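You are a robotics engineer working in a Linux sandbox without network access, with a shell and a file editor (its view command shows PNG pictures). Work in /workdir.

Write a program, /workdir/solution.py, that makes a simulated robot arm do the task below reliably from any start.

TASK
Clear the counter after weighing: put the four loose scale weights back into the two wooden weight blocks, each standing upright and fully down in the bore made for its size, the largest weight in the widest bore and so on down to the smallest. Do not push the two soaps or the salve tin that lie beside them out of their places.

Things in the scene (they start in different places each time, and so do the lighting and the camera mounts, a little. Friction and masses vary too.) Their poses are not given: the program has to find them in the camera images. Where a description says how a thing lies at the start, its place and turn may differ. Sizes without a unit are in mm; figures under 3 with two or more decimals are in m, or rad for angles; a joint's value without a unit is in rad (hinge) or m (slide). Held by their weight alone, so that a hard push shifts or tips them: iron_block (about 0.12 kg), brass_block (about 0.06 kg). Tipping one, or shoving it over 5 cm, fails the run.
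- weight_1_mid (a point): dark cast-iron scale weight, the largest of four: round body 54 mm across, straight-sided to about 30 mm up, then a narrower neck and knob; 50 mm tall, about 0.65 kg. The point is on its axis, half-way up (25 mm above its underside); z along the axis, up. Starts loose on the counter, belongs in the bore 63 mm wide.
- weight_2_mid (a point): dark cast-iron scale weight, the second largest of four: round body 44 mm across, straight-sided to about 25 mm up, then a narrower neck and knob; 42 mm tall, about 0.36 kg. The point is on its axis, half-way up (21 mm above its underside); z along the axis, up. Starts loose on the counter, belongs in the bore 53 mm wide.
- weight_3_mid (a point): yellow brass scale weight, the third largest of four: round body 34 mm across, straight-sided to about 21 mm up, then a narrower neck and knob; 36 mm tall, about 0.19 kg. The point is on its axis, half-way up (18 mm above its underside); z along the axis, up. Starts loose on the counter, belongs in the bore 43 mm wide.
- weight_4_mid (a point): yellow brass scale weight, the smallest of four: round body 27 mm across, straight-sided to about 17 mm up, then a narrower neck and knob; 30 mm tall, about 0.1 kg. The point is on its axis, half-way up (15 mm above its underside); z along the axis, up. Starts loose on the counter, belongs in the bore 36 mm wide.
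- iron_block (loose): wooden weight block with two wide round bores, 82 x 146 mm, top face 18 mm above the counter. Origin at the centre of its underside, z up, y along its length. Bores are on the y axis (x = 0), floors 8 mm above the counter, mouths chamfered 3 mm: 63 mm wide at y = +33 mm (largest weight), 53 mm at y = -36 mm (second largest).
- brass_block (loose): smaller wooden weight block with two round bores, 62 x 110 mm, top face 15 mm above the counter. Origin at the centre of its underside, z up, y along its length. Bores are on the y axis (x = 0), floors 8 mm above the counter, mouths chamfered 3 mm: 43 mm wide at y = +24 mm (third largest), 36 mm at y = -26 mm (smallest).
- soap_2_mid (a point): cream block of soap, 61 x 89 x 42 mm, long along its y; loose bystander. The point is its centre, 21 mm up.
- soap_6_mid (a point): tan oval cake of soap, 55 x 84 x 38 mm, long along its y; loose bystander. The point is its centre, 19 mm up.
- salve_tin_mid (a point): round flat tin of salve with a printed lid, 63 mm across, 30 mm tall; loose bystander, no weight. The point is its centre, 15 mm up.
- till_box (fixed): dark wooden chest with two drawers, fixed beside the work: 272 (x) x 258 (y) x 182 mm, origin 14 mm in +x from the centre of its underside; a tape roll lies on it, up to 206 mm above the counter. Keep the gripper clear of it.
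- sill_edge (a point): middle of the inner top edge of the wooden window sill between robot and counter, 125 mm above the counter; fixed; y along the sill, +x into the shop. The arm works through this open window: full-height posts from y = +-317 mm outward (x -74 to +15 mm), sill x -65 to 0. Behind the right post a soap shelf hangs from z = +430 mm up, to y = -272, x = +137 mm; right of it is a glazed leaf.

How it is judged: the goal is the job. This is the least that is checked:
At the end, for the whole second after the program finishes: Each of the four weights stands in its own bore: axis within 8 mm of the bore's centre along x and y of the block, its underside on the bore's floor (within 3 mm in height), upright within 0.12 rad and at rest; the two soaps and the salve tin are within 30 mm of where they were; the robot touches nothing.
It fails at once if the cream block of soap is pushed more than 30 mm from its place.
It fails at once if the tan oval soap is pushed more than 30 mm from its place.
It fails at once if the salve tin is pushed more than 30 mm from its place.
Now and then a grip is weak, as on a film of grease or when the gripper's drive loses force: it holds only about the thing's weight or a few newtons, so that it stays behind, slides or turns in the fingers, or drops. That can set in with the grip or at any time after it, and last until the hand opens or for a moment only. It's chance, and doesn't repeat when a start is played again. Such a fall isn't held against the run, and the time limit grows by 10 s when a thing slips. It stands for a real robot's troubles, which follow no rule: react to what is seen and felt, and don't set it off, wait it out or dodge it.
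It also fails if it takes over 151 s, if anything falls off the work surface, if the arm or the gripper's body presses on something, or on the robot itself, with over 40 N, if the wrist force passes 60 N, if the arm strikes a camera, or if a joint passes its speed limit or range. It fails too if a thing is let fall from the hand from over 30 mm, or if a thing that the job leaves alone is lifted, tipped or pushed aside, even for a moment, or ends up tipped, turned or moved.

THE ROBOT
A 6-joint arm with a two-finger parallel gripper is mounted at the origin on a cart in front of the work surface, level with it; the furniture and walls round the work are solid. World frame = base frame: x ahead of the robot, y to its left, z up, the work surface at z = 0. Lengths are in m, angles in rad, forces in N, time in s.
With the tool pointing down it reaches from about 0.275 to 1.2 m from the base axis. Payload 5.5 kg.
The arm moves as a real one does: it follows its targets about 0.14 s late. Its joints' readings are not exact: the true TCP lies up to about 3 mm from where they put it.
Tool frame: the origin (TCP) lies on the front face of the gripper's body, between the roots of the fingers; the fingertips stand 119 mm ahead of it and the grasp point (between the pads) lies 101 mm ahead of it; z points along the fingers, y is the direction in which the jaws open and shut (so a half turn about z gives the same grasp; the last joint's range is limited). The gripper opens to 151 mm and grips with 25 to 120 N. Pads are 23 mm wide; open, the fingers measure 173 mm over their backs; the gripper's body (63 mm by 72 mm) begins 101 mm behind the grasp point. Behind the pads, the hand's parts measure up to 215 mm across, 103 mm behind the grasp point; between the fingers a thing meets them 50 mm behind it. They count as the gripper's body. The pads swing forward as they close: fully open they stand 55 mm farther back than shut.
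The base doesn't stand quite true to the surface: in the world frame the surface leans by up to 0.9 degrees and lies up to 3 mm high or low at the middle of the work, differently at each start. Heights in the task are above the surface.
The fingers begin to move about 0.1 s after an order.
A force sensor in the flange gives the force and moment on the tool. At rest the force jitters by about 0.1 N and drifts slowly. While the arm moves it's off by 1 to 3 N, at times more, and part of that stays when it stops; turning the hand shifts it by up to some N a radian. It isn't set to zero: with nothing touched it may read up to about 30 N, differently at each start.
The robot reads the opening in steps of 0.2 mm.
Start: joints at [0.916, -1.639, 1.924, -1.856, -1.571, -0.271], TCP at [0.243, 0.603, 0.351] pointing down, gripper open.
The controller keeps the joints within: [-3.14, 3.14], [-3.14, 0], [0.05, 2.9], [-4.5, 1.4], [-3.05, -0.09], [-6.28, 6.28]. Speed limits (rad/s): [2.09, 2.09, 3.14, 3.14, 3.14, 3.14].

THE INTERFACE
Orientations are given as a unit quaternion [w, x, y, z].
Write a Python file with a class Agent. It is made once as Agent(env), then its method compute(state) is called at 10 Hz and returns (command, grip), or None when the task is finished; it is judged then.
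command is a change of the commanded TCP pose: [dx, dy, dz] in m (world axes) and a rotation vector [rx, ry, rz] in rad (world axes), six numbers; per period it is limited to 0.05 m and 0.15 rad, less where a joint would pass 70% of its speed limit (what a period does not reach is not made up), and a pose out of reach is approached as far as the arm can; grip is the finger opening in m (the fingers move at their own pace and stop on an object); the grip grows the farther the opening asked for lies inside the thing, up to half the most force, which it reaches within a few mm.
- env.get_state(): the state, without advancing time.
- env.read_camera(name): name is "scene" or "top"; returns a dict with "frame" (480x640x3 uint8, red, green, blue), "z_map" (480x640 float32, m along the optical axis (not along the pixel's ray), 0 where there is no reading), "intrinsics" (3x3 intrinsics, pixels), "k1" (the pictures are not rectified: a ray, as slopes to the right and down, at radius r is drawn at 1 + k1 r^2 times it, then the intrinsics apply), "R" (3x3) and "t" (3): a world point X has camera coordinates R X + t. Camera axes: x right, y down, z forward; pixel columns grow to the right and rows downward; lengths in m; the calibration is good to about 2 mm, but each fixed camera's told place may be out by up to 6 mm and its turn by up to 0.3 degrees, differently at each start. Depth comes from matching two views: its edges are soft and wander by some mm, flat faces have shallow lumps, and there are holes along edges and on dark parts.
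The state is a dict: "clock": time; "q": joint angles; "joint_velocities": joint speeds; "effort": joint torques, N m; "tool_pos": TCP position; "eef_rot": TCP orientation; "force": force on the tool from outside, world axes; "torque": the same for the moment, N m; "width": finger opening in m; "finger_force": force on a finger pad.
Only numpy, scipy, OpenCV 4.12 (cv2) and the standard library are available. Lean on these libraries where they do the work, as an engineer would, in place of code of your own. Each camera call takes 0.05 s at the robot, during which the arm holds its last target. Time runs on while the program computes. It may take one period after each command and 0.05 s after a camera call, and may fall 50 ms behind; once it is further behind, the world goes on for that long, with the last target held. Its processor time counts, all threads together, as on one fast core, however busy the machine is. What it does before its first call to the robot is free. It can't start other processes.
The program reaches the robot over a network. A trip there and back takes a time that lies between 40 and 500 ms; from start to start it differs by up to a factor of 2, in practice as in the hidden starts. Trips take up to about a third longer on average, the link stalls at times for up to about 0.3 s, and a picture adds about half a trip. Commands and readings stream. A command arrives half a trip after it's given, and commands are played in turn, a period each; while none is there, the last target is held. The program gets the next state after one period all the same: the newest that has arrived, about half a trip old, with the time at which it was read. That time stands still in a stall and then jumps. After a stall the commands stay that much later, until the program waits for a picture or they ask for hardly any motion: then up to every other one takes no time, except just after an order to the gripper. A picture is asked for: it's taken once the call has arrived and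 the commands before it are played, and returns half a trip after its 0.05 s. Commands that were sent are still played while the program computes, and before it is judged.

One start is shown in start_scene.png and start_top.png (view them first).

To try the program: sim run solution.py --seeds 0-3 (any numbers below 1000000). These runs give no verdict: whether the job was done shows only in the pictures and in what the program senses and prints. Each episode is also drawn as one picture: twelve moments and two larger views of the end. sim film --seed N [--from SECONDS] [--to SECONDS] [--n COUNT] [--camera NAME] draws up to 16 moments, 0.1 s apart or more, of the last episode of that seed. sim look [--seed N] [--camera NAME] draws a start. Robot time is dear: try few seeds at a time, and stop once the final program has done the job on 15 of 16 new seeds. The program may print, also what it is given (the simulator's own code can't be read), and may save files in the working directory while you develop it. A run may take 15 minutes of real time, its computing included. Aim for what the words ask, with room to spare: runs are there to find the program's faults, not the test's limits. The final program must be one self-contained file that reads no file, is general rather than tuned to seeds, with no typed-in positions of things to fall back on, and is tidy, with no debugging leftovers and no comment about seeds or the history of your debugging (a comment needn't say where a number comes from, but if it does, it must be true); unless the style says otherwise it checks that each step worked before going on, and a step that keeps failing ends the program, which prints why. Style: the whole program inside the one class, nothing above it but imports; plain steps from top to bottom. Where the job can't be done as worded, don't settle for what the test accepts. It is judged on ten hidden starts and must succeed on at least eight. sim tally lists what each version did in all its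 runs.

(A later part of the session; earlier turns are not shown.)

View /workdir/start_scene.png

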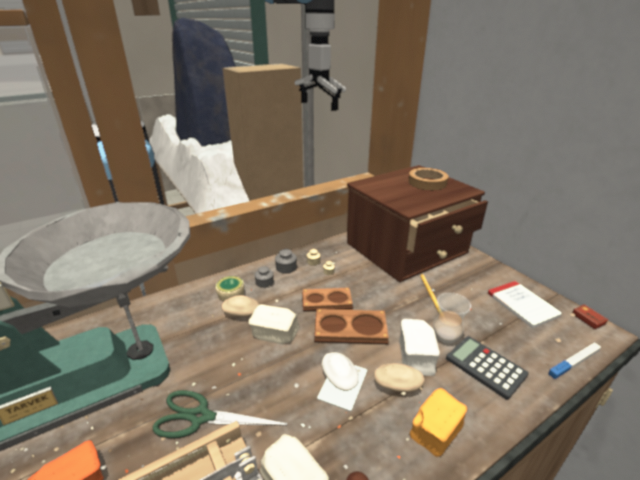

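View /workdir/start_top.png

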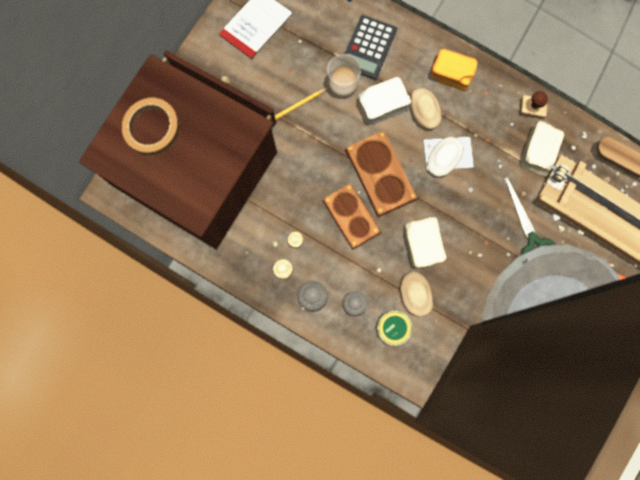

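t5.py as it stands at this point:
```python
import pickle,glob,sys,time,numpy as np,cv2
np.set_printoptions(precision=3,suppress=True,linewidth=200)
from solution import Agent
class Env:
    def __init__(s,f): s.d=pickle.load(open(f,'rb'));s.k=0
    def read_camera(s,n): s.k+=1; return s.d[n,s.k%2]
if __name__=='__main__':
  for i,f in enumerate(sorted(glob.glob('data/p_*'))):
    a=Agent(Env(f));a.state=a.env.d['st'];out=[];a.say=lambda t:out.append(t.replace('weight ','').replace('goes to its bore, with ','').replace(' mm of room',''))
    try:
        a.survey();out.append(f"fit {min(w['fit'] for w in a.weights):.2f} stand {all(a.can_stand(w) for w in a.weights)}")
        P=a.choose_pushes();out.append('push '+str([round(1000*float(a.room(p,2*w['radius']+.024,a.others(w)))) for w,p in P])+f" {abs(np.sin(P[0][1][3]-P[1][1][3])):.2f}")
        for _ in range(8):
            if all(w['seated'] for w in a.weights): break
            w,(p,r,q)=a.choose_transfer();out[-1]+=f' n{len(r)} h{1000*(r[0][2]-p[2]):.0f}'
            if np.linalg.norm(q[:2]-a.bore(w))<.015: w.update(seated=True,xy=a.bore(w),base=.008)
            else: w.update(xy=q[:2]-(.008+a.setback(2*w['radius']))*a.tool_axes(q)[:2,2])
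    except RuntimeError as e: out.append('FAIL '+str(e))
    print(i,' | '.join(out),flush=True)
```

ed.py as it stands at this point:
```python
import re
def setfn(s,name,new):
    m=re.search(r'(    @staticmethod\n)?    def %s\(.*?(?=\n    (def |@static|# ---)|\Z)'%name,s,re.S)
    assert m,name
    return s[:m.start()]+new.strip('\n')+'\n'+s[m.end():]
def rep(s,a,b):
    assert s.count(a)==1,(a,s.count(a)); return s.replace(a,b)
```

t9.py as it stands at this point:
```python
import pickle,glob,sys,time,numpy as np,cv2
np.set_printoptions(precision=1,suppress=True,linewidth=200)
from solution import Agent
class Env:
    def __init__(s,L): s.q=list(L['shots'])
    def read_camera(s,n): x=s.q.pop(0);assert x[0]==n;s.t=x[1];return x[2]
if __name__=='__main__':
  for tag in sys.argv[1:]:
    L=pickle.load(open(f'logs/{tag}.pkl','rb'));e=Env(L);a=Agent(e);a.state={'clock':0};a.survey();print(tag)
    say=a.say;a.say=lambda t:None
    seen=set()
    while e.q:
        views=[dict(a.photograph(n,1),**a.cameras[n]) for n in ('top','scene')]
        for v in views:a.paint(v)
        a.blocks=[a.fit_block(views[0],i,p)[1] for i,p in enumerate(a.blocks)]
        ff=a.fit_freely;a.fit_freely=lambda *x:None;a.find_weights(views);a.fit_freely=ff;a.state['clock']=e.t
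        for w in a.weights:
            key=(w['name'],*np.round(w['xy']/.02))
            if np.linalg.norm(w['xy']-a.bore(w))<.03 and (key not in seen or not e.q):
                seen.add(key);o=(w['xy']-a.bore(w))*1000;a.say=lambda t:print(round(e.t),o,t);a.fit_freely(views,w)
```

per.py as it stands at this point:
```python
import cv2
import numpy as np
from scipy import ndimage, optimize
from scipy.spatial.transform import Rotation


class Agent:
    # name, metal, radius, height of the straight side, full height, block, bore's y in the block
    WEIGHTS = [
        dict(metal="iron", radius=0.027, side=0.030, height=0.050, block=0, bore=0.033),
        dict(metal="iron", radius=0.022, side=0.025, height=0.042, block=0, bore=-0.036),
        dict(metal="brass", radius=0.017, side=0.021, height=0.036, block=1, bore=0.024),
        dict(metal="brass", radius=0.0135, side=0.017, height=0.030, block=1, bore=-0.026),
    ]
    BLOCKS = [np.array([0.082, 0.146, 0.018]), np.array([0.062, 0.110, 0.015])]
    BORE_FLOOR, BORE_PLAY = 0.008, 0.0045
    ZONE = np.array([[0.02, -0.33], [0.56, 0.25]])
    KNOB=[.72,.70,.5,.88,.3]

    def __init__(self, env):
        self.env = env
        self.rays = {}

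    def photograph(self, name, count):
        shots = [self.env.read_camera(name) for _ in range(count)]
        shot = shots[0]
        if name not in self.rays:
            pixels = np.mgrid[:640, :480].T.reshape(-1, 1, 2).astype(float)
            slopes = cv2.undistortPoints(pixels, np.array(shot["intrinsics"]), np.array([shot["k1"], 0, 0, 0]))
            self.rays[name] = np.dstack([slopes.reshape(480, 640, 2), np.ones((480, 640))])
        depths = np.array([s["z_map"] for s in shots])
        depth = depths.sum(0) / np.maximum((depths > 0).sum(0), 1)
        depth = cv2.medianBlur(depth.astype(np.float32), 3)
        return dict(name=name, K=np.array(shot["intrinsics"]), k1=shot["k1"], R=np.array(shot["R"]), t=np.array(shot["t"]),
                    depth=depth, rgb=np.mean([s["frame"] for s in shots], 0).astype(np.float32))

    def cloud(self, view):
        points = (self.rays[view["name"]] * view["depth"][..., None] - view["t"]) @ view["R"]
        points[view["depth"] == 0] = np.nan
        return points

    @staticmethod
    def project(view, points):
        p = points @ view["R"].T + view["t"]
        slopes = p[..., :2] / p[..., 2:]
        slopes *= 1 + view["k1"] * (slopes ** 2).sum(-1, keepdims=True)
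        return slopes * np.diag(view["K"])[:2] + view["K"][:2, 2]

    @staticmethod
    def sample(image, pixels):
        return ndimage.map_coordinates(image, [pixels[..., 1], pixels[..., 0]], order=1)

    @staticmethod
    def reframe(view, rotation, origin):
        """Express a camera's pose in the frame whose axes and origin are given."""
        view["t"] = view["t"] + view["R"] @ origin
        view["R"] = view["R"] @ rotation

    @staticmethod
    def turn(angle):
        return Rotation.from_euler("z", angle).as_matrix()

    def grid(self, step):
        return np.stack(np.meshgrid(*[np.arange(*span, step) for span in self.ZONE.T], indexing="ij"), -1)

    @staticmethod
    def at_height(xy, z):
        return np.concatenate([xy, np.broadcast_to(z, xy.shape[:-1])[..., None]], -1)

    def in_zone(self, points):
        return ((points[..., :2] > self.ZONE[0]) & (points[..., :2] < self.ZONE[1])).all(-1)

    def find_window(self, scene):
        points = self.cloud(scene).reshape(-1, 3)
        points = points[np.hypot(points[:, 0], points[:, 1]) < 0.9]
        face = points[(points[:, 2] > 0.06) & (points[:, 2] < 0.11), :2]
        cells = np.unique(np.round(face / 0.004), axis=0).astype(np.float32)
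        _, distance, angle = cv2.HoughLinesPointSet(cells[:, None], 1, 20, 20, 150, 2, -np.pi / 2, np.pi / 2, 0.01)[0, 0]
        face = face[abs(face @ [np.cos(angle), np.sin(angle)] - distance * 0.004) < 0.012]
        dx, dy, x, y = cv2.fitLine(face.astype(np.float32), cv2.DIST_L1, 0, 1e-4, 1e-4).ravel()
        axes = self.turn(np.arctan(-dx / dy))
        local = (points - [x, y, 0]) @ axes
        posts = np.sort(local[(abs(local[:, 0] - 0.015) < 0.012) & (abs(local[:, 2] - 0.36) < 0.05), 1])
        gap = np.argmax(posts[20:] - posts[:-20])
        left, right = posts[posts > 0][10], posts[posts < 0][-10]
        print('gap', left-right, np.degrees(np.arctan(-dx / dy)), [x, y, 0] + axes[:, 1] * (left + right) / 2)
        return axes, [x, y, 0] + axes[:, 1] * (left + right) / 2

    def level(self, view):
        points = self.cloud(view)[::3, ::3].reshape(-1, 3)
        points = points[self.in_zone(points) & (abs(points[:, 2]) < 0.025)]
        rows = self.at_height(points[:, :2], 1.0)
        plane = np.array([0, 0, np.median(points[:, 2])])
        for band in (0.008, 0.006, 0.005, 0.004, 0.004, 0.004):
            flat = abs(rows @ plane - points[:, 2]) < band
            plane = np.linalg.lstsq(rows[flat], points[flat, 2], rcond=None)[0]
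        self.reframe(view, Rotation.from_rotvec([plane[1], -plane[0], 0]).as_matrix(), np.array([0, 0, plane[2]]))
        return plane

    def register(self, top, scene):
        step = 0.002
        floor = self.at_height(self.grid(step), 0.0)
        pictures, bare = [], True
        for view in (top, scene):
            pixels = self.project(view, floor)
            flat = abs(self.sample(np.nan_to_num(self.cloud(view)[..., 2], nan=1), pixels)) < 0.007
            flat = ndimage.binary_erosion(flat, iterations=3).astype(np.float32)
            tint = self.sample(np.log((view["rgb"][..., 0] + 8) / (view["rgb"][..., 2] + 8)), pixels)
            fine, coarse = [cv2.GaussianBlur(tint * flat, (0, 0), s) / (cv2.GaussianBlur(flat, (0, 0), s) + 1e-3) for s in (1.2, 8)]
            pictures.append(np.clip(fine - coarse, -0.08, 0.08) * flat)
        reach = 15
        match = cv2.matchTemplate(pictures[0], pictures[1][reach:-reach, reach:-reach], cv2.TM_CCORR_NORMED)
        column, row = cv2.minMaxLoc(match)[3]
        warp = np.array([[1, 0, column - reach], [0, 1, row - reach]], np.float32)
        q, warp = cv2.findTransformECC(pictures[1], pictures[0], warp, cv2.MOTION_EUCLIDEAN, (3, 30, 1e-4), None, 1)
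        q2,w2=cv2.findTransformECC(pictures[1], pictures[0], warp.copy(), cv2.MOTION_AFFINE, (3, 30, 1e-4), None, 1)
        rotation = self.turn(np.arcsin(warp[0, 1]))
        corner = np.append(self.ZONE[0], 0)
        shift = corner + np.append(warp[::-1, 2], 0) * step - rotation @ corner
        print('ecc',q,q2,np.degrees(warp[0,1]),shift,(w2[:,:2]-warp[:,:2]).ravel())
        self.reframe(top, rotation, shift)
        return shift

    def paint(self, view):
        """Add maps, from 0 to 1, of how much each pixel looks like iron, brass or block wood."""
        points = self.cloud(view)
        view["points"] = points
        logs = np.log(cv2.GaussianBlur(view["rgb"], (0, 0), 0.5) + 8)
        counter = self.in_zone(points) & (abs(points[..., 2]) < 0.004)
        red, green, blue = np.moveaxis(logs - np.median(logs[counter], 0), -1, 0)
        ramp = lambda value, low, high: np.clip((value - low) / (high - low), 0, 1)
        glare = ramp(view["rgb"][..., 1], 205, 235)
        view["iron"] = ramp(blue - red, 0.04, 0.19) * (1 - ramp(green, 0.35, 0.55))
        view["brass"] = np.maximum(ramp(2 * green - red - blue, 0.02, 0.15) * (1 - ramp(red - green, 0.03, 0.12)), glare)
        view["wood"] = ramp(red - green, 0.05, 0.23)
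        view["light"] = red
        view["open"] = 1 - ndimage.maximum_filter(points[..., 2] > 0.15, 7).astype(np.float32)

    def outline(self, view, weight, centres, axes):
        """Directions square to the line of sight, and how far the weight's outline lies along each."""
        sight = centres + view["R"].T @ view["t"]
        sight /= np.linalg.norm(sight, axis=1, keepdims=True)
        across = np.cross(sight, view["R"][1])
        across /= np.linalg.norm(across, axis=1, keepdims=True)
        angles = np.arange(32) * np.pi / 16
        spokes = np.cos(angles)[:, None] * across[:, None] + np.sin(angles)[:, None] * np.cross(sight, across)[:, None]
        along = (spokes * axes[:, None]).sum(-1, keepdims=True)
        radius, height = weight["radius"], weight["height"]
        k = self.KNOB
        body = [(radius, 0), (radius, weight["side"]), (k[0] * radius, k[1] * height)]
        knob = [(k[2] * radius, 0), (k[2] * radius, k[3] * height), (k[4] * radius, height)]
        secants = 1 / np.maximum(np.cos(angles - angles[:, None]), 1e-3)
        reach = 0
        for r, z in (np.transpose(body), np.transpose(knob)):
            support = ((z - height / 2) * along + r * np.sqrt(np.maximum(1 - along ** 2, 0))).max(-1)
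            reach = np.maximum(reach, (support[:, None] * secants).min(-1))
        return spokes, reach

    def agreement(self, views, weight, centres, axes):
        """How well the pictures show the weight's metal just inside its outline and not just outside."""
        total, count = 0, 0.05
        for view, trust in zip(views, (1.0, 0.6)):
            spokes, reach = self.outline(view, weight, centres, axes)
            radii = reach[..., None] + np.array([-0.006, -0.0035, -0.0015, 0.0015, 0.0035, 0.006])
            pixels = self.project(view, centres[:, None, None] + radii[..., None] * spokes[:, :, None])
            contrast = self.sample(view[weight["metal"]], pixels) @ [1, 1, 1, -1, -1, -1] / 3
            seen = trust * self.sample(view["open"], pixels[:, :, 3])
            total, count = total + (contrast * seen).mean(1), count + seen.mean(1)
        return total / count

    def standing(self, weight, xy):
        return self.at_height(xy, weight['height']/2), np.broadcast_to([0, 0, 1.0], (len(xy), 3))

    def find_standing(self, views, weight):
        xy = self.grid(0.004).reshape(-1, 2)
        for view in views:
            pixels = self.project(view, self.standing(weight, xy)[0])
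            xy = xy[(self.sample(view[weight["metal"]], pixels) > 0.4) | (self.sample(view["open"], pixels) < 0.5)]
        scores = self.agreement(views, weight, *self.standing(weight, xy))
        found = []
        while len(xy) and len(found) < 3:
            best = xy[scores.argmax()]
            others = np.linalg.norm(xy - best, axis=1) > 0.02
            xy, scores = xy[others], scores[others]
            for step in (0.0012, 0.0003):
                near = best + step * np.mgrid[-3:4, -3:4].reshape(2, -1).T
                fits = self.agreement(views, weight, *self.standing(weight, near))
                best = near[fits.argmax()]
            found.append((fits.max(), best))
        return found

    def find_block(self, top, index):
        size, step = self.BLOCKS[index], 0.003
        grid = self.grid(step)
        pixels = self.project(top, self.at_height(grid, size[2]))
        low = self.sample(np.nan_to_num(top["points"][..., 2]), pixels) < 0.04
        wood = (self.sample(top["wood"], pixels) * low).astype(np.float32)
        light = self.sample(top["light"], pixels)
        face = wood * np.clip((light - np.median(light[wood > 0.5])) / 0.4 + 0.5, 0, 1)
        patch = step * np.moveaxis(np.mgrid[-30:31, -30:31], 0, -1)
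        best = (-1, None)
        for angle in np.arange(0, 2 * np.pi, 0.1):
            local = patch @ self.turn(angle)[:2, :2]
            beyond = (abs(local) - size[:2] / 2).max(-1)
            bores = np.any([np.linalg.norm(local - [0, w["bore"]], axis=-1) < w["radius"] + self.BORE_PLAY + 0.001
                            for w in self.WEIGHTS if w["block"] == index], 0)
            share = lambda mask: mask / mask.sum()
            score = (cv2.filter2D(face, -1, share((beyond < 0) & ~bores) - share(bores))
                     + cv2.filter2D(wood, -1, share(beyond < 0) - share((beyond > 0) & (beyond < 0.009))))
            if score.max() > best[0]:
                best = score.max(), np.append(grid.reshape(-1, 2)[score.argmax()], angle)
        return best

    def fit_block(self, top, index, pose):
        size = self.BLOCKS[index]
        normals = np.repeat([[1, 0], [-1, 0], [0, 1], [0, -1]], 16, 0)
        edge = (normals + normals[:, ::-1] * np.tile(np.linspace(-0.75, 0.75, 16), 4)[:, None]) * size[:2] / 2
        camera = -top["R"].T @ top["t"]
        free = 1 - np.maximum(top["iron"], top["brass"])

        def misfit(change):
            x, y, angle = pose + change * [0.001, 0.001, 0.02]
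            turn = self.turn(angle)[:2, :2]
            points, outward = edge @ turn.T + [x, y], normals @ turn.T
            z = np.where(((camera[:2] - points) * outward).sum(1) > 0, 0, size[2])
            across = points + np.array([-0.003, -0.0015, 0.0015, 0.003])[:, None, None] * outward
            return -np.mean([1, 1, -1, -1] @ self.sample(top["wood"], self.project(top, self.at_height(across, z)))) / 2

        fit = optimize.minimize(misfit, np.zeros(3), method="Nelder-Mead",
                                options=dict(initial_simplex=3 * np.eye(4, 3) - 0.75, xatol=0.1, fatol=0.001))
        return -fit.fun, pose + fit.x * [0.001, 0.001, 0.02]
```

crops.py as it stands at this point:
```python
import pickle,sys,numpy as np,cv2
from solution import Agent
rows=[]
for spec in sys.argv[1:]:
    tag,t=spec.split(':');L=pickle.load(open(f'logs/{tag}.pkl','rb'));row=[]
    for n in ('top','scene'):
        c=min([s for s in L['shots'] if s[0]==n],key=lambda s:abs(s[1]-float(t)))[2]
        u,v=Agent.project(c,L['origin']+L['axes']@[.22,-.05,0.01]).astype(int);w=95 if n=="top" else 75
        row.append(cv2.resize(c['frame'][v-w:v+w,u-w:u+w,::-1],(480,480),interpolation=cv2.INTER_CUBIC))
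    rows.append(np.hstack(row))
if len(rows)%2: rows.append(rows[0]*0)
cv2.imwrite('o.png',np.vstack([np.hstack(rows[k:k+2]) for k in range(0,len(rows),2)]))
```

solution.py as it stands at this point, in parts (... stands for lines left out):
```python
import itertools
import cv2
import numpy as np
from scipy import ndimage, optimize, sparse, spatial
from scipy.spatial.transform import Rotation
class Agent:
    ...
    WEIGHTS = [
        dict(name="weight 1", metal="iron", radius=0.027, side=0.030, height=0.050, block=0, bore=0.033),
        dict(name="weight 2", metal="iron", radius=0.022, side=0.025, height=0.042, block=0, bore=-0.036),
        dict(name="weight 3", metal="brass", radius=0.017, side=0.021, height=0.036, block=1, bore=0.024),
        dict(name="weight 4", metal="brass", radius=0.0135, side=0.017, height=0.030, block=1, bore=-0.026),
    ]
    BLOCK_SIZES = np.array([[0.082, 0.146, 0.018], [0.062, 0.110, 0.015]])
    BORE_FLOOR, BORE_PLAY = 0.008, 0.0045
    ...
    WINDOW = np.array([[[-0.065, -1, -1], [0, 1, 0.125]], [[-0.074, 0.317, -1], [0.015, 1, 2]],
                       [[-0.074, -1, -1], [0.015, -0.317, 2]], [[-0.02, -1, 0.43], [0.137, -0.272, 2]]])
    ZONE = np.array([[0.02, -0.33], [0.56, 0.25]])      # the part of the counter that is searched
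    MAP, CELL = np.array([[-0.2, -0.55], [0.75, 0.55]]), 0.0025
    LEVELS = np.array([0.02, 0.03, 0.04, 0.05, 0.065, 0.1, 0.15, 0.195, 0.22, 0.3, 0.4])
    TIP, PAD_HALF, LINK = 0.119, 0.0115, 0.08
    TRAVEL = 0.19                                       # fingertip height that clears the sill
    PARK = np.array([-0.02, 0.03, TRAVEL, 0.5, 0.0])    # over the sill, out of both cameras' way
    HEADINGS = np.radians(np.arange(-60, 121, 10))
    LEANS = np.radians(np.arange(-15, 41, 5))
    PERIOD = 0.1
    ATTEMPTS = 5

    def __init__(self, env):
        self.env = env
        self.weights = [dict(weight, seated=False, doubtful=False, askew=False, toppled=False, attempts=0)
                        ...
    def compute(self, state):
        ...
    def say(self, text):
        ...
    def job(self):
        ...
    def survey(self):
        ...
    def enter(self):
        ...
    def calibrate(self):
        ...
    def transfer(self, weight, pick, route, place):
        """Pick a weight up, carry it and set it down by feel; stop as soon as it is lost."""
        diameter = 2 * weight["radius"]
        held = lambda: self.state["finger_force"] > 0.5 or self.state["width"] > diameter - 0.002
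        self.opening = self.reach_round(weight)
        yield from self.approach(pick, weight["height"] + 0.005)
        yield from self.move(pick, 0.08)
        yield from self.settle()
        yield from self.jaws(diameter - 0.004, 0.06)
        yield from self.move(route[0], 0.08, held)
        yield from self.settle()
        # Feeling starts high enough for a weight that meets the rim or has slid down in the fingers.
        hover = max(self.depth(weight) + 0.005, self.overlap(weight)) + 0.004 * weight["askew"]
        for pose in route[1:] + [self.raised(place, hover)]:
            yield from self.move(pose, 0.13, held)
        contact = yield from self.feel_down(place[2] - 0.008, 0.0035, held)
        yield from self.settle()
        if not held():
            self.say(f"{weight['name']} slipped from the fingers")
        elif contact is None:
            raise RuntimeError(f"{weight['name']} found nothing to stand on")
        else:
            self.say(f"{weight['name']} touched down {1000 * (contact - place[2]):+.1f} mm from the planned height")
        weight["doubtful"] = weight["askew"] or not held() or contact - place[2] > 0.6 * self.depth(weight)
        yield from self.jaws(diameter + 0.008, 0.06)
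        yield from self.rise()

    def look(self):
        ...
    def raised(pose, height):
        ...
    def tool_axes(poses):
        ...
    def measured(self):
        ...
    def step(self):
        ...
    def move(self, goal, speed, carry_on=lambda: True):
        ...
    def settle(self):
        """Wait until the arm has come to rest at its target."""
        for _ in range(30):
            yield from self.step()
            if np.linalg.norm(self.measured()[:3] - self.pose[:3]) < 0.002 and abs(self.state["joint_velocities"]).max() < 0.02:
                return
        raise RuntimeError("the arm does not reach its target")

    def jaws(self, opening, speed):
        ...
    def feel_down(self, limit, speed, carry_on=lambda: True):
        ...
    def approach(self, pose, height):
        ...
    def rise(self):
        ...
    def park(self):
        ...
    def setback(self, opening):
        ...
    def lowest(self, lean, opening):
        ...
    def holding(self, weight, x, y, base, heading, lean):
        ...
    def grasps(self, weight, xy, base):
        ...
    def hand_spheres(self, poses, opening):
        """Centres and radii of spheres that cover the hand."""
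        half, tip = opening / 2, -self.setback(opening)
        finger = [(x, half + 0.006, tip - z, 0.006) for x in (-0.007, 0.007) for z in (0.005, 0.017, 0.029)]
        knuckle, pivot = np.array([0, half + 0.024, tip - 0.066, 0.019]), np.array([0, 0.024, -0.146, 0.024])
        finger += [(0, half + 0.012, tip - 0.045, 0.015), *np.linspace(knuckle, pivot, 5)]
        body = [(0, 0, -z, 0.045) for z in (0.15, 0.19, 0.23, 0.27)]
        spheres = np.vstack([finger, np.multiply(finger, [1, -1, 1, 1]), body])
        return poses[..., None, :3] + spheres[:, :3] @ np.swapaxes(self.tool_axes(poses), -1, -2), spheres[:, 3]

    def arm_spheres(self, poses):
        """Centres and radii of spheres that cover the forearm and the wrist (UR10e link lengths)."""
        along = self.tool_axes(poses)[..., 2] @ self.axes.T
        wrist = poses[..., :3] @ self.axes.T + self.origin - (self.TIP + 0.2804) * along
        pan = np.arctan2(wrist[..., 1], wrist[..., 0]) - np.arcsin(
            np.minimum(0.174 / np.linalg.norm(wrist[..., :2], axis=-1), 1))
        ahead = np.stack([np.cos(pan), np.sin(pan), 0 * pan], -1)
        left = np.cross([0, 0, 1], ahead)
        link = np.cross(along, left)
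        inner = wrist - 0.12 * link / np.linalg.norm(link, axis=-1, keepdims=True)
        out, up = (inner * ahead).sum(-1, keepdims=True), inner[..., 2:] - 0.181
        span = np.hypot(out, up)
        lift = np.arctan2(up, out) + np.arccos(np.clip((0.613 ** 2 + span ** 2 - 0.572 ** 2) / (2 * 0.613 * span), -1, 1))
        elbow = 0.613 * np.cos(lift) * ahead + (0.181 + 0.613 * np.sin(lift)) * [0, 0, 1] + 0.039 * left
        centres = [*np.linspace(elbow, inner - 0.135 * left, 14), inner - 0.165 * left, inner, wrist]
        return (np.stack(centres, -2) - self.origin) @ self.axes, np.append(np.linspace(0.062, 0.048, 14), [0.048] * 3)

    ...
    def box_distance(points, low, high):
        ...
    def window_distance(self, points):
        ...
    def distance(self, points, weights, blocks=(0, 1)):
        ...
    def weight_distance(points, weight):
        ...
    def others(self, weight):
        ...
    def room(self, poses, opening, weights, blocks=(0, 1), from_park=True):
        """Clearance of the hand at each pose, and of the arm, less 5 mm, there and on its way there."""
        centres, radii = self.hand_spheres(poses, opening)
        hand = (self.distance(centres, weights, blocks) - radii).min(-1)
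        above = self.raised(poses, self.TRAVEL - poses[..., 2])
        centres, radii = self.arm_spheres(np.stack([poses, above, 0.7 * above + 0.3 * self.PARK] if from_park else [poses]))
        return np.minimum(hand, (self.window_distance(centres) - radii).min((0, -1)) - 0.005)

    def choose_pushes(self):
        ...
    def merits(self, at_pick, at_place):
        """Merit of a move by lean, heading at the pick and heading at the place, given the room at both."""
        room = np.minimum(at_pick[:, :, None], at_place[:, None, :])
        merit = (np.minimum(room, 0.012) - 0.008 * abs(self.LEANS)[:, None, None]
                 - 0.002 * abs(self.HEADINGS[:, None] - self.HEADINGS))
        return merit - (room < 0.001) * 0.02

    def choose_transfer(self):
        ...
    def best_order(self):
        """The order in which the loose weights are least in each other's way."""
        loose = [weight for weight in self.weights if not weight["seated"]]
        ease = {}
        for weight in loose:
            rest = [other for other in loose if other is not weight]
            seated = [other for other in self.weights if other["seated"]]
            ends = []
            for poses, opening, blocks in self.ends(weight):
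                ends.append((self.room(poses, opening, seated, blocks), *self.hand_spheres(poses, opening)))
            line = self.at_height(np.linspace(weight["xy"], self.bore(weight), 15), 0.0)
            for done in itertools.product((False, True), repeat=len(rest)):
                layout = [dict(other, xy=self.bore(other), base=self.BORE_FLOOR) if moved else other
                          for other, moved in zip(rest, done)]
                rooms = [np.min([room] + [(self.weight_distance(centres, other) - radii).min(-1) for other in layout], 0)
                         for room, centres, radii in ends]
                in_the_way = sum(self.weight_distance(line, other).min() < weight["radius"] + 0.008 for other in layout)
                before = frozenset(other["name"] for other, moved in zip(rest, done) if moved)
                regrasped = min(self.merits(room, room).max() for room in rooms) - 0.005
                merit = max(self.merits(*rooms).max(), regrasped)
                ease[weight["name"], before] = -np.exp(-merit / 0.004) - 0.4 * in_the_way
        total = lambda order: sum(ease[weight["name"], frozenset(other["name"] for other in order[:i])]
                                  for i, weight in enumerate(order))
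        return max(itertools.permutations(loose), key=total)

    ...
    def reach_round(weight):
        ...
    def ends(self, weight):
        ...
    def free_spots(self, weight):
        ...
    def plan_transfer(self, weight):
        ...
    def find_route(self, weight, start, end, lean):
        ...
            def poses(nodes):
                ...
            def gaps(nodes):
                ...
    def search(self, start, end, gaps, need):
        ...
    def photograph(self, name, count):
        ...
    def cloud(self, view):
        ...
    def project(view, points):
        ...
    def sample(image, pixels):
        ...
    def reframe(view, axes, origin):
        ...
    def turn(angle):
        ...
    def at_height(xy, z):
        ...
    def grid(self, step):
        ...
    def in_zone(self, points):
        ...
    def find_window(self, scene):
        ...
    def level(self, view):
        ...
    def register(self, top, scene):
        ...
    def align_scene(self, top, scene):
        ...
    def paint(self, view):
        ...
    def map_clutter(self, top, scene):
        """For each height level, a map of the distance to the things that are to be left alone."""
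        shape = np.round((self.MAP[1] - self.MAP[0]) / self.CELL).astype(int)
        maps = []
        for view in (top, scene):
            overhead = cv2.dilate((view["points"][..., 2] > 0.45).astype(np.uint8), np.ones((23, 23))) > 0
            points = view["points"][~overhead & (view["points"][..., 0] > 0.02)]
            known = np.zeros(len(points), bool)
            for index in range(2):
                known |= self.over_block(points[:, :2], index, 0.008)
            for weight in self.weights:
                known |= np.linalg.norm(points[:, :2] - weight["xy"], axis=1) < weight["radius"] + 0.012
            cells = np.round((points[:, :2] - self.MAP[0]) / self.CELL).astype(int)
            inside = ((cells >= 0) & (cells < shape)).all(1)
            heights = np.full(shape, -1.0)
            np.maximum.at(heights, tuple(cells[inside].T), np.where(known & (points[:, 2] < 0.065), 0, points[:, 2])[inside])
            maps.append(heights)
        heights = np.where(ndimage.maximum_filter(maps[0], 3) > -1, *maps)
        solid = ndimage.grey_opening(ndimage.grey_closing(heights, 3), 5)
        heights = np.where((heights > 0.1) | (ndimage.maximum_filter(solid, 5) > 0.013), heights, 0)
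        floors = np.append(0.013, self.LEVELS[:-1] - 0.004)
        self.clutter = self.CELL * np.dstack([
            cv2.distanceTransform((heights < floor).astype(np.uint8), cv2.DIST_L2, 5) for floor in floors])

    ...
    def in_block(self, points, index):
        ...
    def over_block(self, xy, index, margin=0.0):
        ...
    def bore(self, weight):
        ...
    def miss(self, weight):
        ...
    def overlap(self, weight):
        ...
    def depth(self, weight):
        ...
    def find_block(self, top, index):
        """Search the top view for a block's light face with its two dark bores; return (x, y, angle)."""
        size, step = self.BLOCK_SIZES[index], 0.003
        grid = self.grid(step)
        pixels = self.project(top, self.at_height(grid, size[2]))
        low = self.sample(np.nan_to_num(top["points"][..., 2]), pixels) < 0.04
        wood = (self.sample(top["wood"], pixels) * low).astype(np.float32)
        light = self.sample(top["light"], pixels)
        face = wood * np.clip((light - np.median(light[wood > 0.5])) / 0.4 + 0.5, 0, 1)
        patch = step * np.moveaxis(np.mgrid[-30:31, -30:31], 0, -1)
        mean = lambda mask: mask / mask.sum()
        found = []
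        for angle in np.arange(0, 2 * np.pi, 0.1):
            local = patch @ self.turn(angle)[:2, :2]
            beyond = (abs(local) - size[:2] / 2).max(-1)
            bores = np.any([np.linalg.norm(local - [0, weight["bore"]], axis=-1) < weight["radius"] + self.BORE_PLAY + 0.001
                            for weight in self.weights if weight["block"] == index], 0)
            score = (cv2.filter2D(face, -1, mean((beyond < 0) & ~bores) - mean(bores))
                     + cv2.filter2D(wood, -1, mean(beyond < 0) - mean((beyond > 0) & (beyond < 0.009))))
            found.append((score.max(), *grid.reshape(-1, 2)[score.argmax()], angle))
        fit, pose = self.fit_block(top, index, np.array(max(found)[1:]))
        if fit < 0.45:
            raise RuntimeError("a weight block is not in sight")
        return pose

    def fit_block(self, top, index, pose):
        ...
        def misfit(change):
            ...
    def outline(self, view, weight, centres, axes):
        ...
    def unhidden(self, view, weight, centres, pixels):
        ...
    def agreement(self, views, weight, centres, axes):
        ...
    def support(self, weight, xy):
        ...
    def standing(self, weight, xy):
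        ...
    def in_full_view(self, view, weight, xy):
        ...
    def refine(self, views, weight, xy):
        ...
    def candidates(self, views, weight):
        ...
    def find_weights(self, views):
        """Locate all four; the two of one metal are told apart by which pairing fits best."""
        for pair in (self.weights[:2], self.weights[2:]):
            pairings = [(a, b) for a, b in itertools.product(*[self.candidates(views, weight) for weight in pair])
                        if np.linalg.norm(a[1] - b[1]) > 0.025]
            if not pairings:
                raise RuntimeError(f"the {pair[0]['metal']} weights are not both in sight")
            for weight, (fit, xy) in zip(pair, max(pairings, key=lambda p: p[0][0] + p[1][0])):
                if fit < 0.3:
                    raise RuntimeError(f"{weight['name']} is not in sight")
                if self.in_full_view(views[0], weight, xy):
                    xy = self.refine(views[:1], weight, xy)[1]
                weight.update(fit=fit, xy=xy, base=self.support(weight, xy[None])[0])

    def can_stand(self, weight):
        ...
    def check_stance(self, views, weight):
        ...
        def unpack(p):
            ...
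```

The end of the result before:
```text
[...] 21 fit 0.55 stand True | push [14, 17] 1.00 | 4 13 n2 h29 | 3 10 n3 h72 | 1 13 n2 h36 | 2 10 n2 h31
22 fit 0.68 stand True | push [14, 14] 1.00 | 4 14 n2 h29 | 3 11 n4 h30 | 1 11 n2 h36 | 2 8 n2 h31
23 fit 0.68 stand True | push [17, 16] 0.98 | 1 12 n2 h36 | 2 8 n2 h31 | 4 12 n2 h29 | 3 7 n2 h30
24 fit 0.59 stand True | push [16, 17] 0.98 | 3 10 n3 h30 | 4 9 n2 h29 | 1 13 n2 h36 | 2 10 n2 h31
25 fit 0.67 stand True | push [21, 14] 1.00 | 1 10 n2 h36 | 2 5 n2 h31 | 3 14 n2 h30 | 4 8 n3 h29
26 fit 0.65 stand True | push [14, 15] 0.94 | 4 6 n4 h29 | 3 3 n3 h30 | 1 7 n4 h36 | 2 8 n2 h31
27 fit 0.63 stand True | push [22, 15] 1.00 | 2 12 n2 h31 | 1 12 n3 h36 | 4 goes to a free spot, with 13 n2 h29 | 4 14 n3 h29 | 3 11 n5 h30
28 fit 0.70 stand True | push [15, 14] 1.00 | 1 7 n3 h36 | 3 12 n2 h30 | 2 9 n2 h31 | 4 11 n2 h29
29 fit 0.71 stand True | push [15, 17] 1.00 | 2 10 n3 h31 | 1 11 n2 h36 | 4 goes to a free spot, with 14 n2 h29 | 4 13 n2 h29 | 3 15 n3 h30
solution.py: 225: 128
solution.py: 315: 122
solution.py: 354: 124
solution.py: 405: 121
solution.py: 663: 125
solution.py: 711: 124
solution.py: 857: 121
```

```bash
cd /workdir; cat > t11.py <<'E'
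from t5 import *
np.set_printoptions(precision=3,suppress=True,linewidth=220)
fs=sorted(glob.glob('data/p_*'))
a=Agent(Env(fs[14]));a.state=a.env.d['st'];a.survey();w=a.weights[0];print(w['xy'],a.bore(w),a.blocks)
for poses,op,bl in a.ends(w):
    r=a.room(poses,op,[],bl);print('alone',(1000*r.max(1)).round(),np.degrees(a.HEADINGS[r.argmax(1)]))
print((1000*r).round().astype(int))
c,rad=a.hand_spheres(poses,op);d=a.distance(c,[],bl)-rad;l,h=np.unravel_index(r.argmax(),r.shape);print(d[l,h].min(),d[l,h].argmin(),c[l,h,d[l,h].argmin()],rad[d[l,h].argmin()])
for x in (.2,.26,.30,.32,.34,.36,.38): print(x,[round(float(np.arange(.05,.3,.0025)[(a.distance(np.c_[np.full(100,x),np.arange(.05,.3,.0025)[:100],np.full(100,z)],[],())<=0).argmax()]),3) for z in (.015,.05,.09,.14,.18)])
sc=a.photograph('scene',2);sc.update(a.cameras['scene']);P=a.cloud(sc).reshape(-1,3)
for x in (.2,.26,.30,.32,.34):
    m=(abs(P[:,0]-x)<.005)&(P[:,1]>.09)&(P[:,1]<.2);print('scene',x,[np.round(np.percentile(P[m&(abs(P[:,2]-z)<.01),1],10),3) if (m&(abs(P[:,2]-z)<.01)).any() else None for z in (.05,.09,.14,.17)])
E
python3 t11.py
```

```text
[ 0.139 -0.139] [0.354 0.068] [array([0.339, 0.039, 5.816]), array([0.241, 0.034, 5.768])]
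alone [-54. -68. -74. -96. -70. -43. -21.  -4.  13.  27.  39.  42.] [120. 120. -60. -60.   0.   0.  10.  20.  30.  30.  30.  20.]
alone [-22. -23. -23. -21. -12.  -3.  -0.   1.  -3.  -4.  -4.  -1.] [120. 120. 120. -60.  40.  40.  70.  80. -30. 100. -60. -60.]
[[-24 -31 -36 -39 -46 -51 -51 -49 -55 -51 -51 -50 -43 -44 -41 -35 -29 -25 -22]
 [-26 -30 -33 -36 -38 -38 -40 -44 -45 -42 -40 -42 -40 -36 -32 -31 -29 -26 -23]
 [-24 -26 -27 -29 -31 -33 -34 -34 -33 -32 -30 -31 -31 -31 -30 -29 -27 -25 -23]
 [-21 -21 -21 -21 -21 -21 -21 -21 -21 -21 -21 -21 -21 -21 -21 -21 -21 -21 -21]
 [-23 -21 -20 -18 -17 -16 -15 -14 -13 -13 -12 -13 -15 -16 -18 -19 -21 -22 -24]
 [-23 -20 -17 -14 -11  -8  -5  -4  -4  -4  -3  -4  -6  -8 -10 -12 -17 -21 -26]
 [-22 -17 -13  -8  -3  -1  -3  -7  -9 -11 -10  -9  -3   0  -3  -9 -14 -19 -24]
 [-20 -14  -9  -5  -1  -7 -11 -20 -25 -26 -27 -22 -12  -6   1  -3 -10 -19 -28]
 [-18 -11  -5  -3  -6 -14 -22 -33 -38 -40 -40 -33 -23 -10  -3  -3  -7 -18 -28]
 [-18 -10  -7  -6 -12 -21 -32 -40 -55 -43 -55 -43 -30 -15  -7  -6  -4 -16 -32]
 [ -4  -5  -6  -9 -15 -34 -35 -55 -55 -55 -55 -55 -38 -23  -9  -7  -6 -16 -34]
 [ -1  -6  -9 -15 -18 -34 -43 -55 -55 -55 -55 -55 -43 -34 -12  -9  -4 -17 -37]]
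0.0007499978542327874 8 [0.336 0.119 0.104] 0.02025
0.2 [0.128, 0.128, 0.128, 0.128, 0.128]
0.26 [0.125, 0.125, 0.125, 0.128, 0.128]
0.3 [0.133, 0.133, 0.133, 0.133, 0.133]
0.32 [0.135, 0.135, 0.135, 0.135, 0.143]
0.34 [0.148, 0.148, 0.148, 0.148, 0.165]
0.36 [0.05, 0.05, 0.05, 0.05, 0.05]
0.38 [0.27, 0.05, 0.05, 0.05, 0.05]
scene 0.2 [np.float64(0.132), np.float64(0.129), np.float64(0.127), np.float64(0.125)]
scene 0.26 [np.float64(0.127), np.float64(0.126), np.float64(0.126), np.float64(0.125)]
scene 0.3 [np.float64(0.127), np.float64(0.128), np.float64(0.128), np.float64(0.126)]
scene 0.32 [None, np.float64(0.141), np.float64(0.139), np.float64(0.151)]
scene 0.34 [None, np.float64(0.15), np.float64(0.145), np.float64(0.163)]
```

```bash
cd /workdir; cat > e12.py <<'E'
from ed import *
s=open('solution.py').read()
s=rep(s,'''        knuckle, pivot = np.array([0, half + 0.024, tip - 0.066, 0.019]), np.array([0, 0.024, -0.146, 0.024])
        finger += [(0, half + 0.012, tip - 0.045, 0.015), *np.linspace(knuckle, pivot, 5)]
''','''        link = np.linspace([0.01, half + 0.024, tip - 0.066, 0.013], [0.012, 0.024, -0.146, 0.018], 6)
        finger += [(0, half + 0.012, tip - 0.045, 0.015), *link, *link * [-1, 1, 1, 1]]
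''')
s=rep(s,"np.arange(-15, 41, 5)","np.arange(-12, 40, 3)")
s=rep(s,"(room < 0.001) * 0.02","(room < 0) * 0.02")
s=rep(s,'''            if np.linalg.norm(self.measured()[:3] - self.pose[:3]) < 0.002 and abs(self.state["joint_velocities"]).max() < 0.02:
''','''            there = np.linalg.norm(self.measured()[:3] - self.pose[:3]) < 0.002
            if there and abs(self.state["joint_velocities"]).max() < 0.02:
''')
s=rep(s,'''        lift = np.arctan2(up, out) + np.arccos(np.clip((0.613 ** 2 + span ** 2 - 0.572 ** 2) / (2 * 0.613 * span), -1, 1))
''','''        cosine = np.clip((0.613 ** 2 + span ** 2 - 0.572 ** 2) / (2 * 0.613 * span), -1, 1)
        lift = np.arctan2(up, out) + np.arccos(cosine)
''')
s=rep(s,'''        centres, radii = self.arm_spheres(np.stack([poses, above, 0.7 * above + 0.3 * self.PARK] if from_park else [poses]))
''','''        way = [poses, above, 0.7 * above + 0.3 * self.PARK] if from_park else [poses]
        centres, radii = self.arm_spheres(np.stack(way))
''')
s=rep(s,'''                rooms = [np.min([room] + [(self.weight_distance(centres, other) - radii).min(-1) for other in layout], 0)
''','''                rooms = [np.min([room] + [(self.weight_distance(centres, w) - radii).min(-1) for w in layout], 0)
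''')
s=rep(s,'''            np.maximum.at(heights, tuple(cells[inside].T), np.where(known & (points[:, 2] < 0.065), 0, points[:, 2])[inside])
''','''            z = np.where(known & (points[:, 2] < 0.065), 0, points[:, 2])
            np.maximum.at(heights, tuple(cells[inside].T), z[inside])
''')
s=rep(s,'''            bores = np.any([np.linalg.norm(local - [0, weight["bore"]], axis=-1) < weight["radius"] + self.BORE_PLAY + 0.001
                            for weight in self.weights if weight["block"] == index], 0)
''','''            bores = np.any([np.linalg.norm(local - [0, w["bore"]], axis=-1) < w["radius"] + self.BORE_PLAY + 0.001
                            for w in self.weights if w["block"] == index], 0)
''')
s=rep(s,'''            pairings = [(a, b) for a, b in itertools.product(*[self.candidates(views, weight) for weight in pair])
                        if np.linalg.norm(a[1] - b[1]) > 0.025]
''','''            places = [self.candidates(views, weight) for weight in pair]
            pairings = [(a, b) for a, b in itertools.product(*places) if np.linalg.norm(a[1] - b[1]) > 0.025]
''')
open('solution.py','w').write(s)
E
python3 e12.py && time OMP_NUM_THREADS=1 timeout 1200 python3 t5.py; awk 'length>120{print FILENAME": "FNR": "$0}' solution.py; sed -n '/# -* weights/,$p' solution.py
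```

```text
0 fit 0.71 stand True | push [29, 13] 1.00 | 1 12 n2 h36 | 4 12 n2 h29 | 2 13 n2 h31 | 3 13 n3 h30
1 fit 0.68 stand True | push [18, 15] 1.00 | 2 15 n3 h31 | 1 10 n2 h36 | 3 12 n2 h30 | 4 10 n2 h29
2 fit 0.61 stand True | push [16, 14] 0.98 | 2 14 n2 h31 | 1 6 n4 h36 | 4 12 n3 h29 | 3 14 n2 h30
3 fit 0.64 stand True | push [15, 16] 0.98 | 2 13 n3 h31 | 1 8 n3 h36 | 4 10 n2 h29 | 3 11 n2 h30
4 fit 0.73 stand True | push [15, 18] 1.00 | 4 13 n2 h29 | 3 10 n3 h30 | 2 12 n2 h31 | 1 10 n3 h36
5 fit 0.59 stand True | push [18, 18] 1.00 | 4 goes to a free spot, with 10 n2 h48 | 4 11 n2 h29 | 3 8 n2 h30 | 2 15 n2 h31 | 1 10 n3 h36
6 fit 0.67 stand True | push [15, 15] 1.00 | 1 13 n2 h36 | 2 12 n2 h31 | 4 11 n4 h29 | 3 9 n3 h72
7 fit 0.67 stand True | push [14, 18] 1.00 | 1 11 n3 h36 | 4 9 n2 h29 | 2 12 n2 h31 | 3 12 n3 h30
8 fit 0.65 stand True | push [14, 15] 1.00 | 3 13 n3 h30 | 4 10 n4 h29 | 2 18 n2 h31 | 1 goes to a free spot, with 12 n2 h36 | 1 12 n2 h36
9 fit 0.66 stand True | push [15, 21] 1.00 | 2 9 n3 h31 | 1 4 n3 h36 | 4 19 n2 h29 | 3 4 n2 h30
10 fit 0.69 stand True | push [14, 14] 0.98 | 2 12 n2 h31 | 1 11 n5 h36 | 4 14 n2 h29 | 3 11 n2 h30
11 fit 0.61 stand True | push [11, 18] 1.00 | 4 13 n2 h29 | 3 4 n2 h30 | 1 14 n2 h36 | 2 11 n2 h31
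12 fit 0.65 stand True | push [22, 17] 1.00 | 2 14 n2 h31 | 1 10 n3 h36 | 3 13 n2 h30 | 4 11 n2 h29
13 fit 0.69 stand True | push [15, 15] 1.00 | 2 11 n2 h31 | 1 9 n3 h36 | 4 17 n2 h29 | 3 4 n2 h30
14 fit 0.66 stand True | push [13, 15] 0.98 | 1 6 n3 h36 | 2 5 n3 h31 | 3 12 n2 h30 | 4 11 n2 h29
15 fit 0.61 stand True | push [14, 14] 0.98 | 2 8 n3 h31 | 1 9 n2 h36 | 4 5 n2 h29 | 3 8 n4 h30
16 fit 0.66 stand True | push [17, 15] 1.00 | 4 goes to a free spot, with 4 n2 h29 | 4 10 n2 h29 | 3 10 n2 h30 | 2 16 n2 h31 | 1 11 n2 h36
17 fit 0.66 stand True | push [15, 15] 1.00 | 4 11 n2 h29 | 2 12 n2 h31 | 3 8 n2 h30 | 1 14 n3 h36
18 fit 0.65 stand True | push [16, 14] 1.00 | 2 15 n2 h31 | 1 15 n3 h36 | 4 13 n2 h29 | 3 7 n2 h30
19 fit 0.63 stand True | push [15, 16] 0.98 | 4 15 n2 h29 | 3 goes to a free spot, with 10 n2 h30 | 1 14 n2 h36 | 3 14 n3 h30 | 2 14 n2 h31
20 fit 0.69 stand True | push [14, 18] 1.00 | 2 16 n2 h31 | 4 goes to a free spot, with 12 n2 h29 | 4 14 n3 h29 | 3 8 n5 h30 | 1 5 n4 h36
21 fit 0.55 stand True | push [16, 15] 1.00 | 4 12 n2 h29 | 3 12 n4 h48 | 1 12 n2 h36 | 2 10 n2 h31
22 fit 0.68 stand True | push [15, 16] 1.00 | 3 15 n2 h30 | 4 6 n2 h29 | 1 13 n2 h36 | 2 8 n2 h31
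23 fit 0.68 stand True | push [17, 15] 1.00 | 1 11 n2 h36 | 2 8 n2 h31 | 4 11 n2 h29 | 3 7 n2 h30
24 fit 0.59 stand True | push [15, 15] 0.98 | 4 12 n2 h29 | 3 7 n3 h30 | 1 14 n2 h36 | 2 13 n2 h31
25 fit 0.67 stand True | push [15, 16] 1.00 | 1 10 n2 h36 | 2 10 n2 h31 | 3 13 n2 h30 | 4 11 n3 h29
26 fit 0.65 stand True | push [15, 15] 0.98 | 4 6 n4 h29 | 3 3 n2 h30 | 1 9 n4 h36 | 2 6 n2 h31
27 fit 0.63 stand True | push [22, 15] 1.00 | 2 12 n2 h31 | 1 12 n3 h36 | 4 goes to a free spot, with 14 n2 h29 | 4 13 n3 h29 | 3 8 n2 h48
28 fit 0.70 stand True | push [15, 20] 0.98 | 1 7 n2 h36 | 3 12 n2 h30 | 2 10 n2 h31 | 4 12 n2 h29
29 fit 0.71 stand True | push [14, 17] 1.00 | 2 8 n3 h31 | 1 12 n2 h36 | 4 6 n2 h29 | 3 11 n3 h30
solution.py: 861:             recombination=0.9, popsize=14, maxiter=60, tol=0, polish=False, vectorized=True, updating="deferred", seed=0)
    # ------------------------------------------------------------------ weights

    def outline(self, view, weight, centres, axes):
        """Directions square to the line of sight, and how far the weight's outline lies along each."""
        sight = centres + view["R"].T @ view["t"]
        sight /= np.linalg.norm(sight, axis=1, keepdims=True)
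        across = np.cross(sight, view["R"][1])
        across /= np.linalg.norm(across, axis=1, keepdims=True)
        angles = np.arange(32) * np.pi / 16
        spokes = np.cos(angles)[:, None] * across[:, None] + np.sin(angles)[:, None] * np.cross(sight, across)[:, None]
        along = (spokes * axes[:, None]).sum(-1, keepdims=True)
        radius, height = weight["radius"], weight["height"]
        body = [(radius, 0), (radius, weight["side"]), (0.68 * radius, 0.76 * height)]
        knob = [(0.56 * radius, 0), (0.56 * radius, 0.89 * height), (0.3 * radius, height)]
        secants = 1 / np.maximum(np.cos(angles - angles[:, None]), 1e-3)
        reach = 0
        for r, z in (np.transpose(body), np.transpose(knob)):
            support = ((z - height / 2) * along + r * np.sqrt(np.maximum(1 - along ** 2, 0))).max(-1)
            reach = np.maximum(reach, (support[:, None] * secants).min(-1))
        return spokes, reach

    def unhidden(self, view, weight, centres, pixels):
        """Whether nothing stands in front of a weight with these centres at these pixels."""
        return self.sample(view["nearest"], pixels) > centres @ view["R"][2] + view["t"][2] - weight["height"] - 0.02

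    def agreement(self, views, weight, centres, axes):
        """How well the pictures show the weight's metal just inside its outline and not just outside."""
        total, count = 0, 0.05
        for view in views:
            spokes, reach = self.outline(view, weight, centres, axes)
            radii = reach[..., None] + np.array([-0.006, -0.0035, -0.0015, 0.0015, 0.0035, 0.006])
            pixels = self.project(view, centres[:, None, None] + radii[..., None] * spokes[:, :, None])
            contrast = self.sample(view[weight["metal"]], pixels) @ [1, 1, 1, -1, -1, -1] / 3
            seen = self.unhidden(view, weight, centres[:, None], pixels[:, :, 3])
            total, count = total + (contrast * seen).mean(1), count + seen.mean(1)
        return total / count

    def support(self, weight, xy):
        """Height of what a weight would stand on at each place: the counter, a block or a bore's floor."""
        base = np.zeros(xy.shape[:-1])
        for index, size in enumerate(self.BLOCK_SIZES):
            base[self.over_block(xy, index)] = size[2]
        for other in self.weights:
            play = other["radius"] - weight["radius"] + self.BORE_PLAY
            if play > 0:
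                base[np.linalg.norm(xy - self.bore(other), axis=-1) < play + 0.004] = self.BORE_FLOOR
        return base

    def standing(self, weight, xy):
        """Centres and axes of the weight standing upright at each place."""
        return self.at_height(xy, self.support(weight, xy) + weight["height"] / 2), np.tile([0, 0, 1.0], (len(xy), 1))

    def in_full_view(self, view, weight, xy):
        centre = self.standing(weight, xy[None])[0]
        corners = centre + weight["radius"] * np.array([[1, 0, 0], [-1, 0, 0], [0, 1, 0], [0, -1, 0]])
        return self.unhidden(view, weight, centre, self.project(view, corners)).all()

    def refine(self, views, weight, xy):
        for step in (0.0015, 0.0004):
            near = xy + step * np.mgrid[-3:4, -3:4].reshape(2, -1).T
            fits = self.agreement(views, weight, *self.standing(weight, near))
            xy = near[fits.argmax()]
        return fits.max(), xy

    def candidates(self, views, weight):
        """The three places at which the weight, standing, fits the pictures best."""
        xy = self.grid(0.004).reshape(-1, 2)
        centres = self.standing(weight, xy)[0]
        likely, hidden = False, True
        for view in views:
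            pixels = self.project(view, centres)
            behind = self.sample(view["nearest"], pixels) - centres @ view["R"][2] - view["t"][2]
            likely |= hidden & (self.sample(view[weight["metal"]], pixels) > 0.3) & (behind > -0.06) & (behind < 0.02)
            hidden &= behind <= -0.06
        xy = xy[likely]
        fits = self.agreement(views, weight, *self.standing(weight, xy))
        found = []
        while len(xy) and len(found) < 3:
            best = xy[fits.argmax()]
            found.append(self.refine(views, weight, best))
            others = np.linalg.norm(xy - best, axis=1) > 0.02
            xy, fits = xy[others], fits[others]
        return found

    def find_weights(self, views):
        """Locate all four; the two of one metal are told apart by which pairing fits best."""
        for pair in (self.weights[:2], self.weights[2:]):
            places = [self.candidates(views, weight) for weight in pair]
            pairings = [(a, b) for a, b in itertools.product(*places) if np.linalg.norm(a[1] - b[1]) > 0.025]
            if not pairings:
                raise RuntimeError(f"the {pair[0]['metal']} weights are not both in sight")
            for weight, (fit, xy) in zip(pair, max(pairings, key=lambda p: p[0][0] + p[1][0])):
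                if fit < 0.3:
                    raise RuntimeError(f"{weight['name']} is not in sight")
                if self.in_full_view(views[0], weight, xy):
                    xy = self.refine(views[:1], weight, xy)[1]
                weight.update(fit=fit, xy=xy, base=self.support(weight, xy[None])[0])

    def can_stand(self, weight):
        """Whether the weight's whole underside would rest on one level where it was found."""
        rim = weight["xy"] + (weight["radius"] - 0.0025) * self.turn(np.arange(16) * np.pi / 8)[:, :2, 0]
        floors = np.zeros(len(rim))
        for index, size in enumerate(self.BLOCK_SIZES):
            floors[self.over_block(rim, index)] = size[2]
        for other in self.weights:
            floors[np.linalg.norm(rim - self.bore(other), axis=1) < other["radius"] + self.BORE_PLAY] = self.BORE_FLOOR
        return (floors == weight["base"]).all()

    def check_stance(self, views, weight):
        """Fit a weight's place and axis freely; mark it askew unless it stands flat where it was found."""
        def unpack(p):
            return p[:3].T, Rotation.from_rotvec(self.at_height(p[3:].T, 0.0)).apply([0, 0, 1])

        (x, y), half = weight["xy"], weight["height"] / 2
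        bounds = [(x - 0.015, x + 0.015), (y - 0.015, y + 0.015), (0.8 * half, half + 0.025), (-1.9, 1.9), (-1.9, 1.9)]
        best = optimize.differential_evolution(
            lambda p: -self.agreement(views, weight, *unpack(p)), bounds, strategy="rand1bin", mutation=(0.3, 0.7),
            recombination=0.9, popsize=14, maxiter=60, tol=0, polish=False, vectorized=True, updating="deferred", seed=0)
        centre, axis = unpack(best.x)
        base = centre[2] - half
        tilted = -best.fun > weight["fit"] + (0.06 if weight["base"] else 0.04)
        perched = weight["base"] == self.BORE_FLOOR and base > self.BORE_FLOOR + 0.0025
        if tilted or perched or not self.can_stand(weight):
            over_block = any(self.over_block(centre[:2], index) for index in range(2))
            weight.update(askew=True, toppled=tilted and axis[2] < 0.5, xy=centre[:2],
                          base=max(base, self.BORE_FLOOR * over_block))
            self.say(f"{weight['name']} {'lies on its side' if weight['toppled'] else 'does not stand flat'}")

real	2m27.103s
user	2m24.019s
sys	0m3.006s
```

```bash
cd /workdir; cat > e13.py <<'E'
from ed import *
s=open('solution.py').read()
s=rep(s,', updating="deferred", seed=0)',', updating="deferred")')
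s=rep(s,'''            raise RuntimeError(f"{weight['name']} found nothing to stand on")
''','''            self.say(f"{weight['name']} was not felt to touch down")
''')
s=rep(s,'''        weight["doubtful"] = weight["askew"] or not held() or contact - place[2] > 0.6 * self.depth(weight)
''','''        as_planned = held() and contact is not None and contact - place[2] < 0.6 * self.depth(weight)
        weight["doubtful"] = weight["askew"] or not as_planned
''')
open('solution.py','w').write(s)
E
python3 e13.py; cat > t12.py <<'E'
from t9 import *
for tag in sys.argv[1:]:
    L=pickle.load(open(f'logs/{tag}.pkl','rb'));e=Env(L);a=Agent(e);a.state={'clock':0};a.say=lambda t:None;a.survey();out=[]
    while e.q:
        for w in a.weights: w['doubtful']=True
        try: a.look();out.append(f"{e.t:.0f}:"+''.join('T' if w['toppled'] else 'A' if w['askew'] else 'S' if w['seated'] else '.' for w in a.weights))
        except RuntimeError as x: out.append(str(x))
    print(tag,' '.join(out),flush=True)
E
for t in "920972868 920791209" "920967171 920393881" "811837398 811826277 353602695" "510738834 515038758 353596859"; do OMP_NUM_THREADS=1 timeout 600 python3 t12.py $t & done; wait
```

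```text
510738834 25:.... 41:...S 50:...S 67:..SS 85:S.SS 96:S.SS 114:SSSS
811837398 22:.... 34:...A 53:.... 70:...S 84:..AS 94:..AS 106:S.AS 117:SSAS
920967171 25:.... 41:.S.. 55:TS.. 73:T... 93:A... 110:T... 128:T... 146:T...
920972868 26:.... 42:.S.. 54:AS.. 65:AS.T 82:AS.T 98:AS.T 115:AS.T 133:AS.T
811826277 24:.... 35:.S..
515038758 22:.... 38:...S 55:..SS 72:S.SS 88:SSSS
920393881 24:.... 39:.S.. 51:.S.A 67:.S.A 83:.S.T 98:.S.T 114:.S.S 126:.S.S 141:.SSS
353602695 25:A... 41:A..S 51:A..S 61:A..S 78:A.SS 93:ASSS 111:SSSS
353596859 23:.... 40:S... 57:S..S 74:S.SS 90:SSSS
920791209 25:.... 35:...T 51:.A.T 67:...T 84:...T 100:...A 116:...A 132:.S.T 147:.S.S
```

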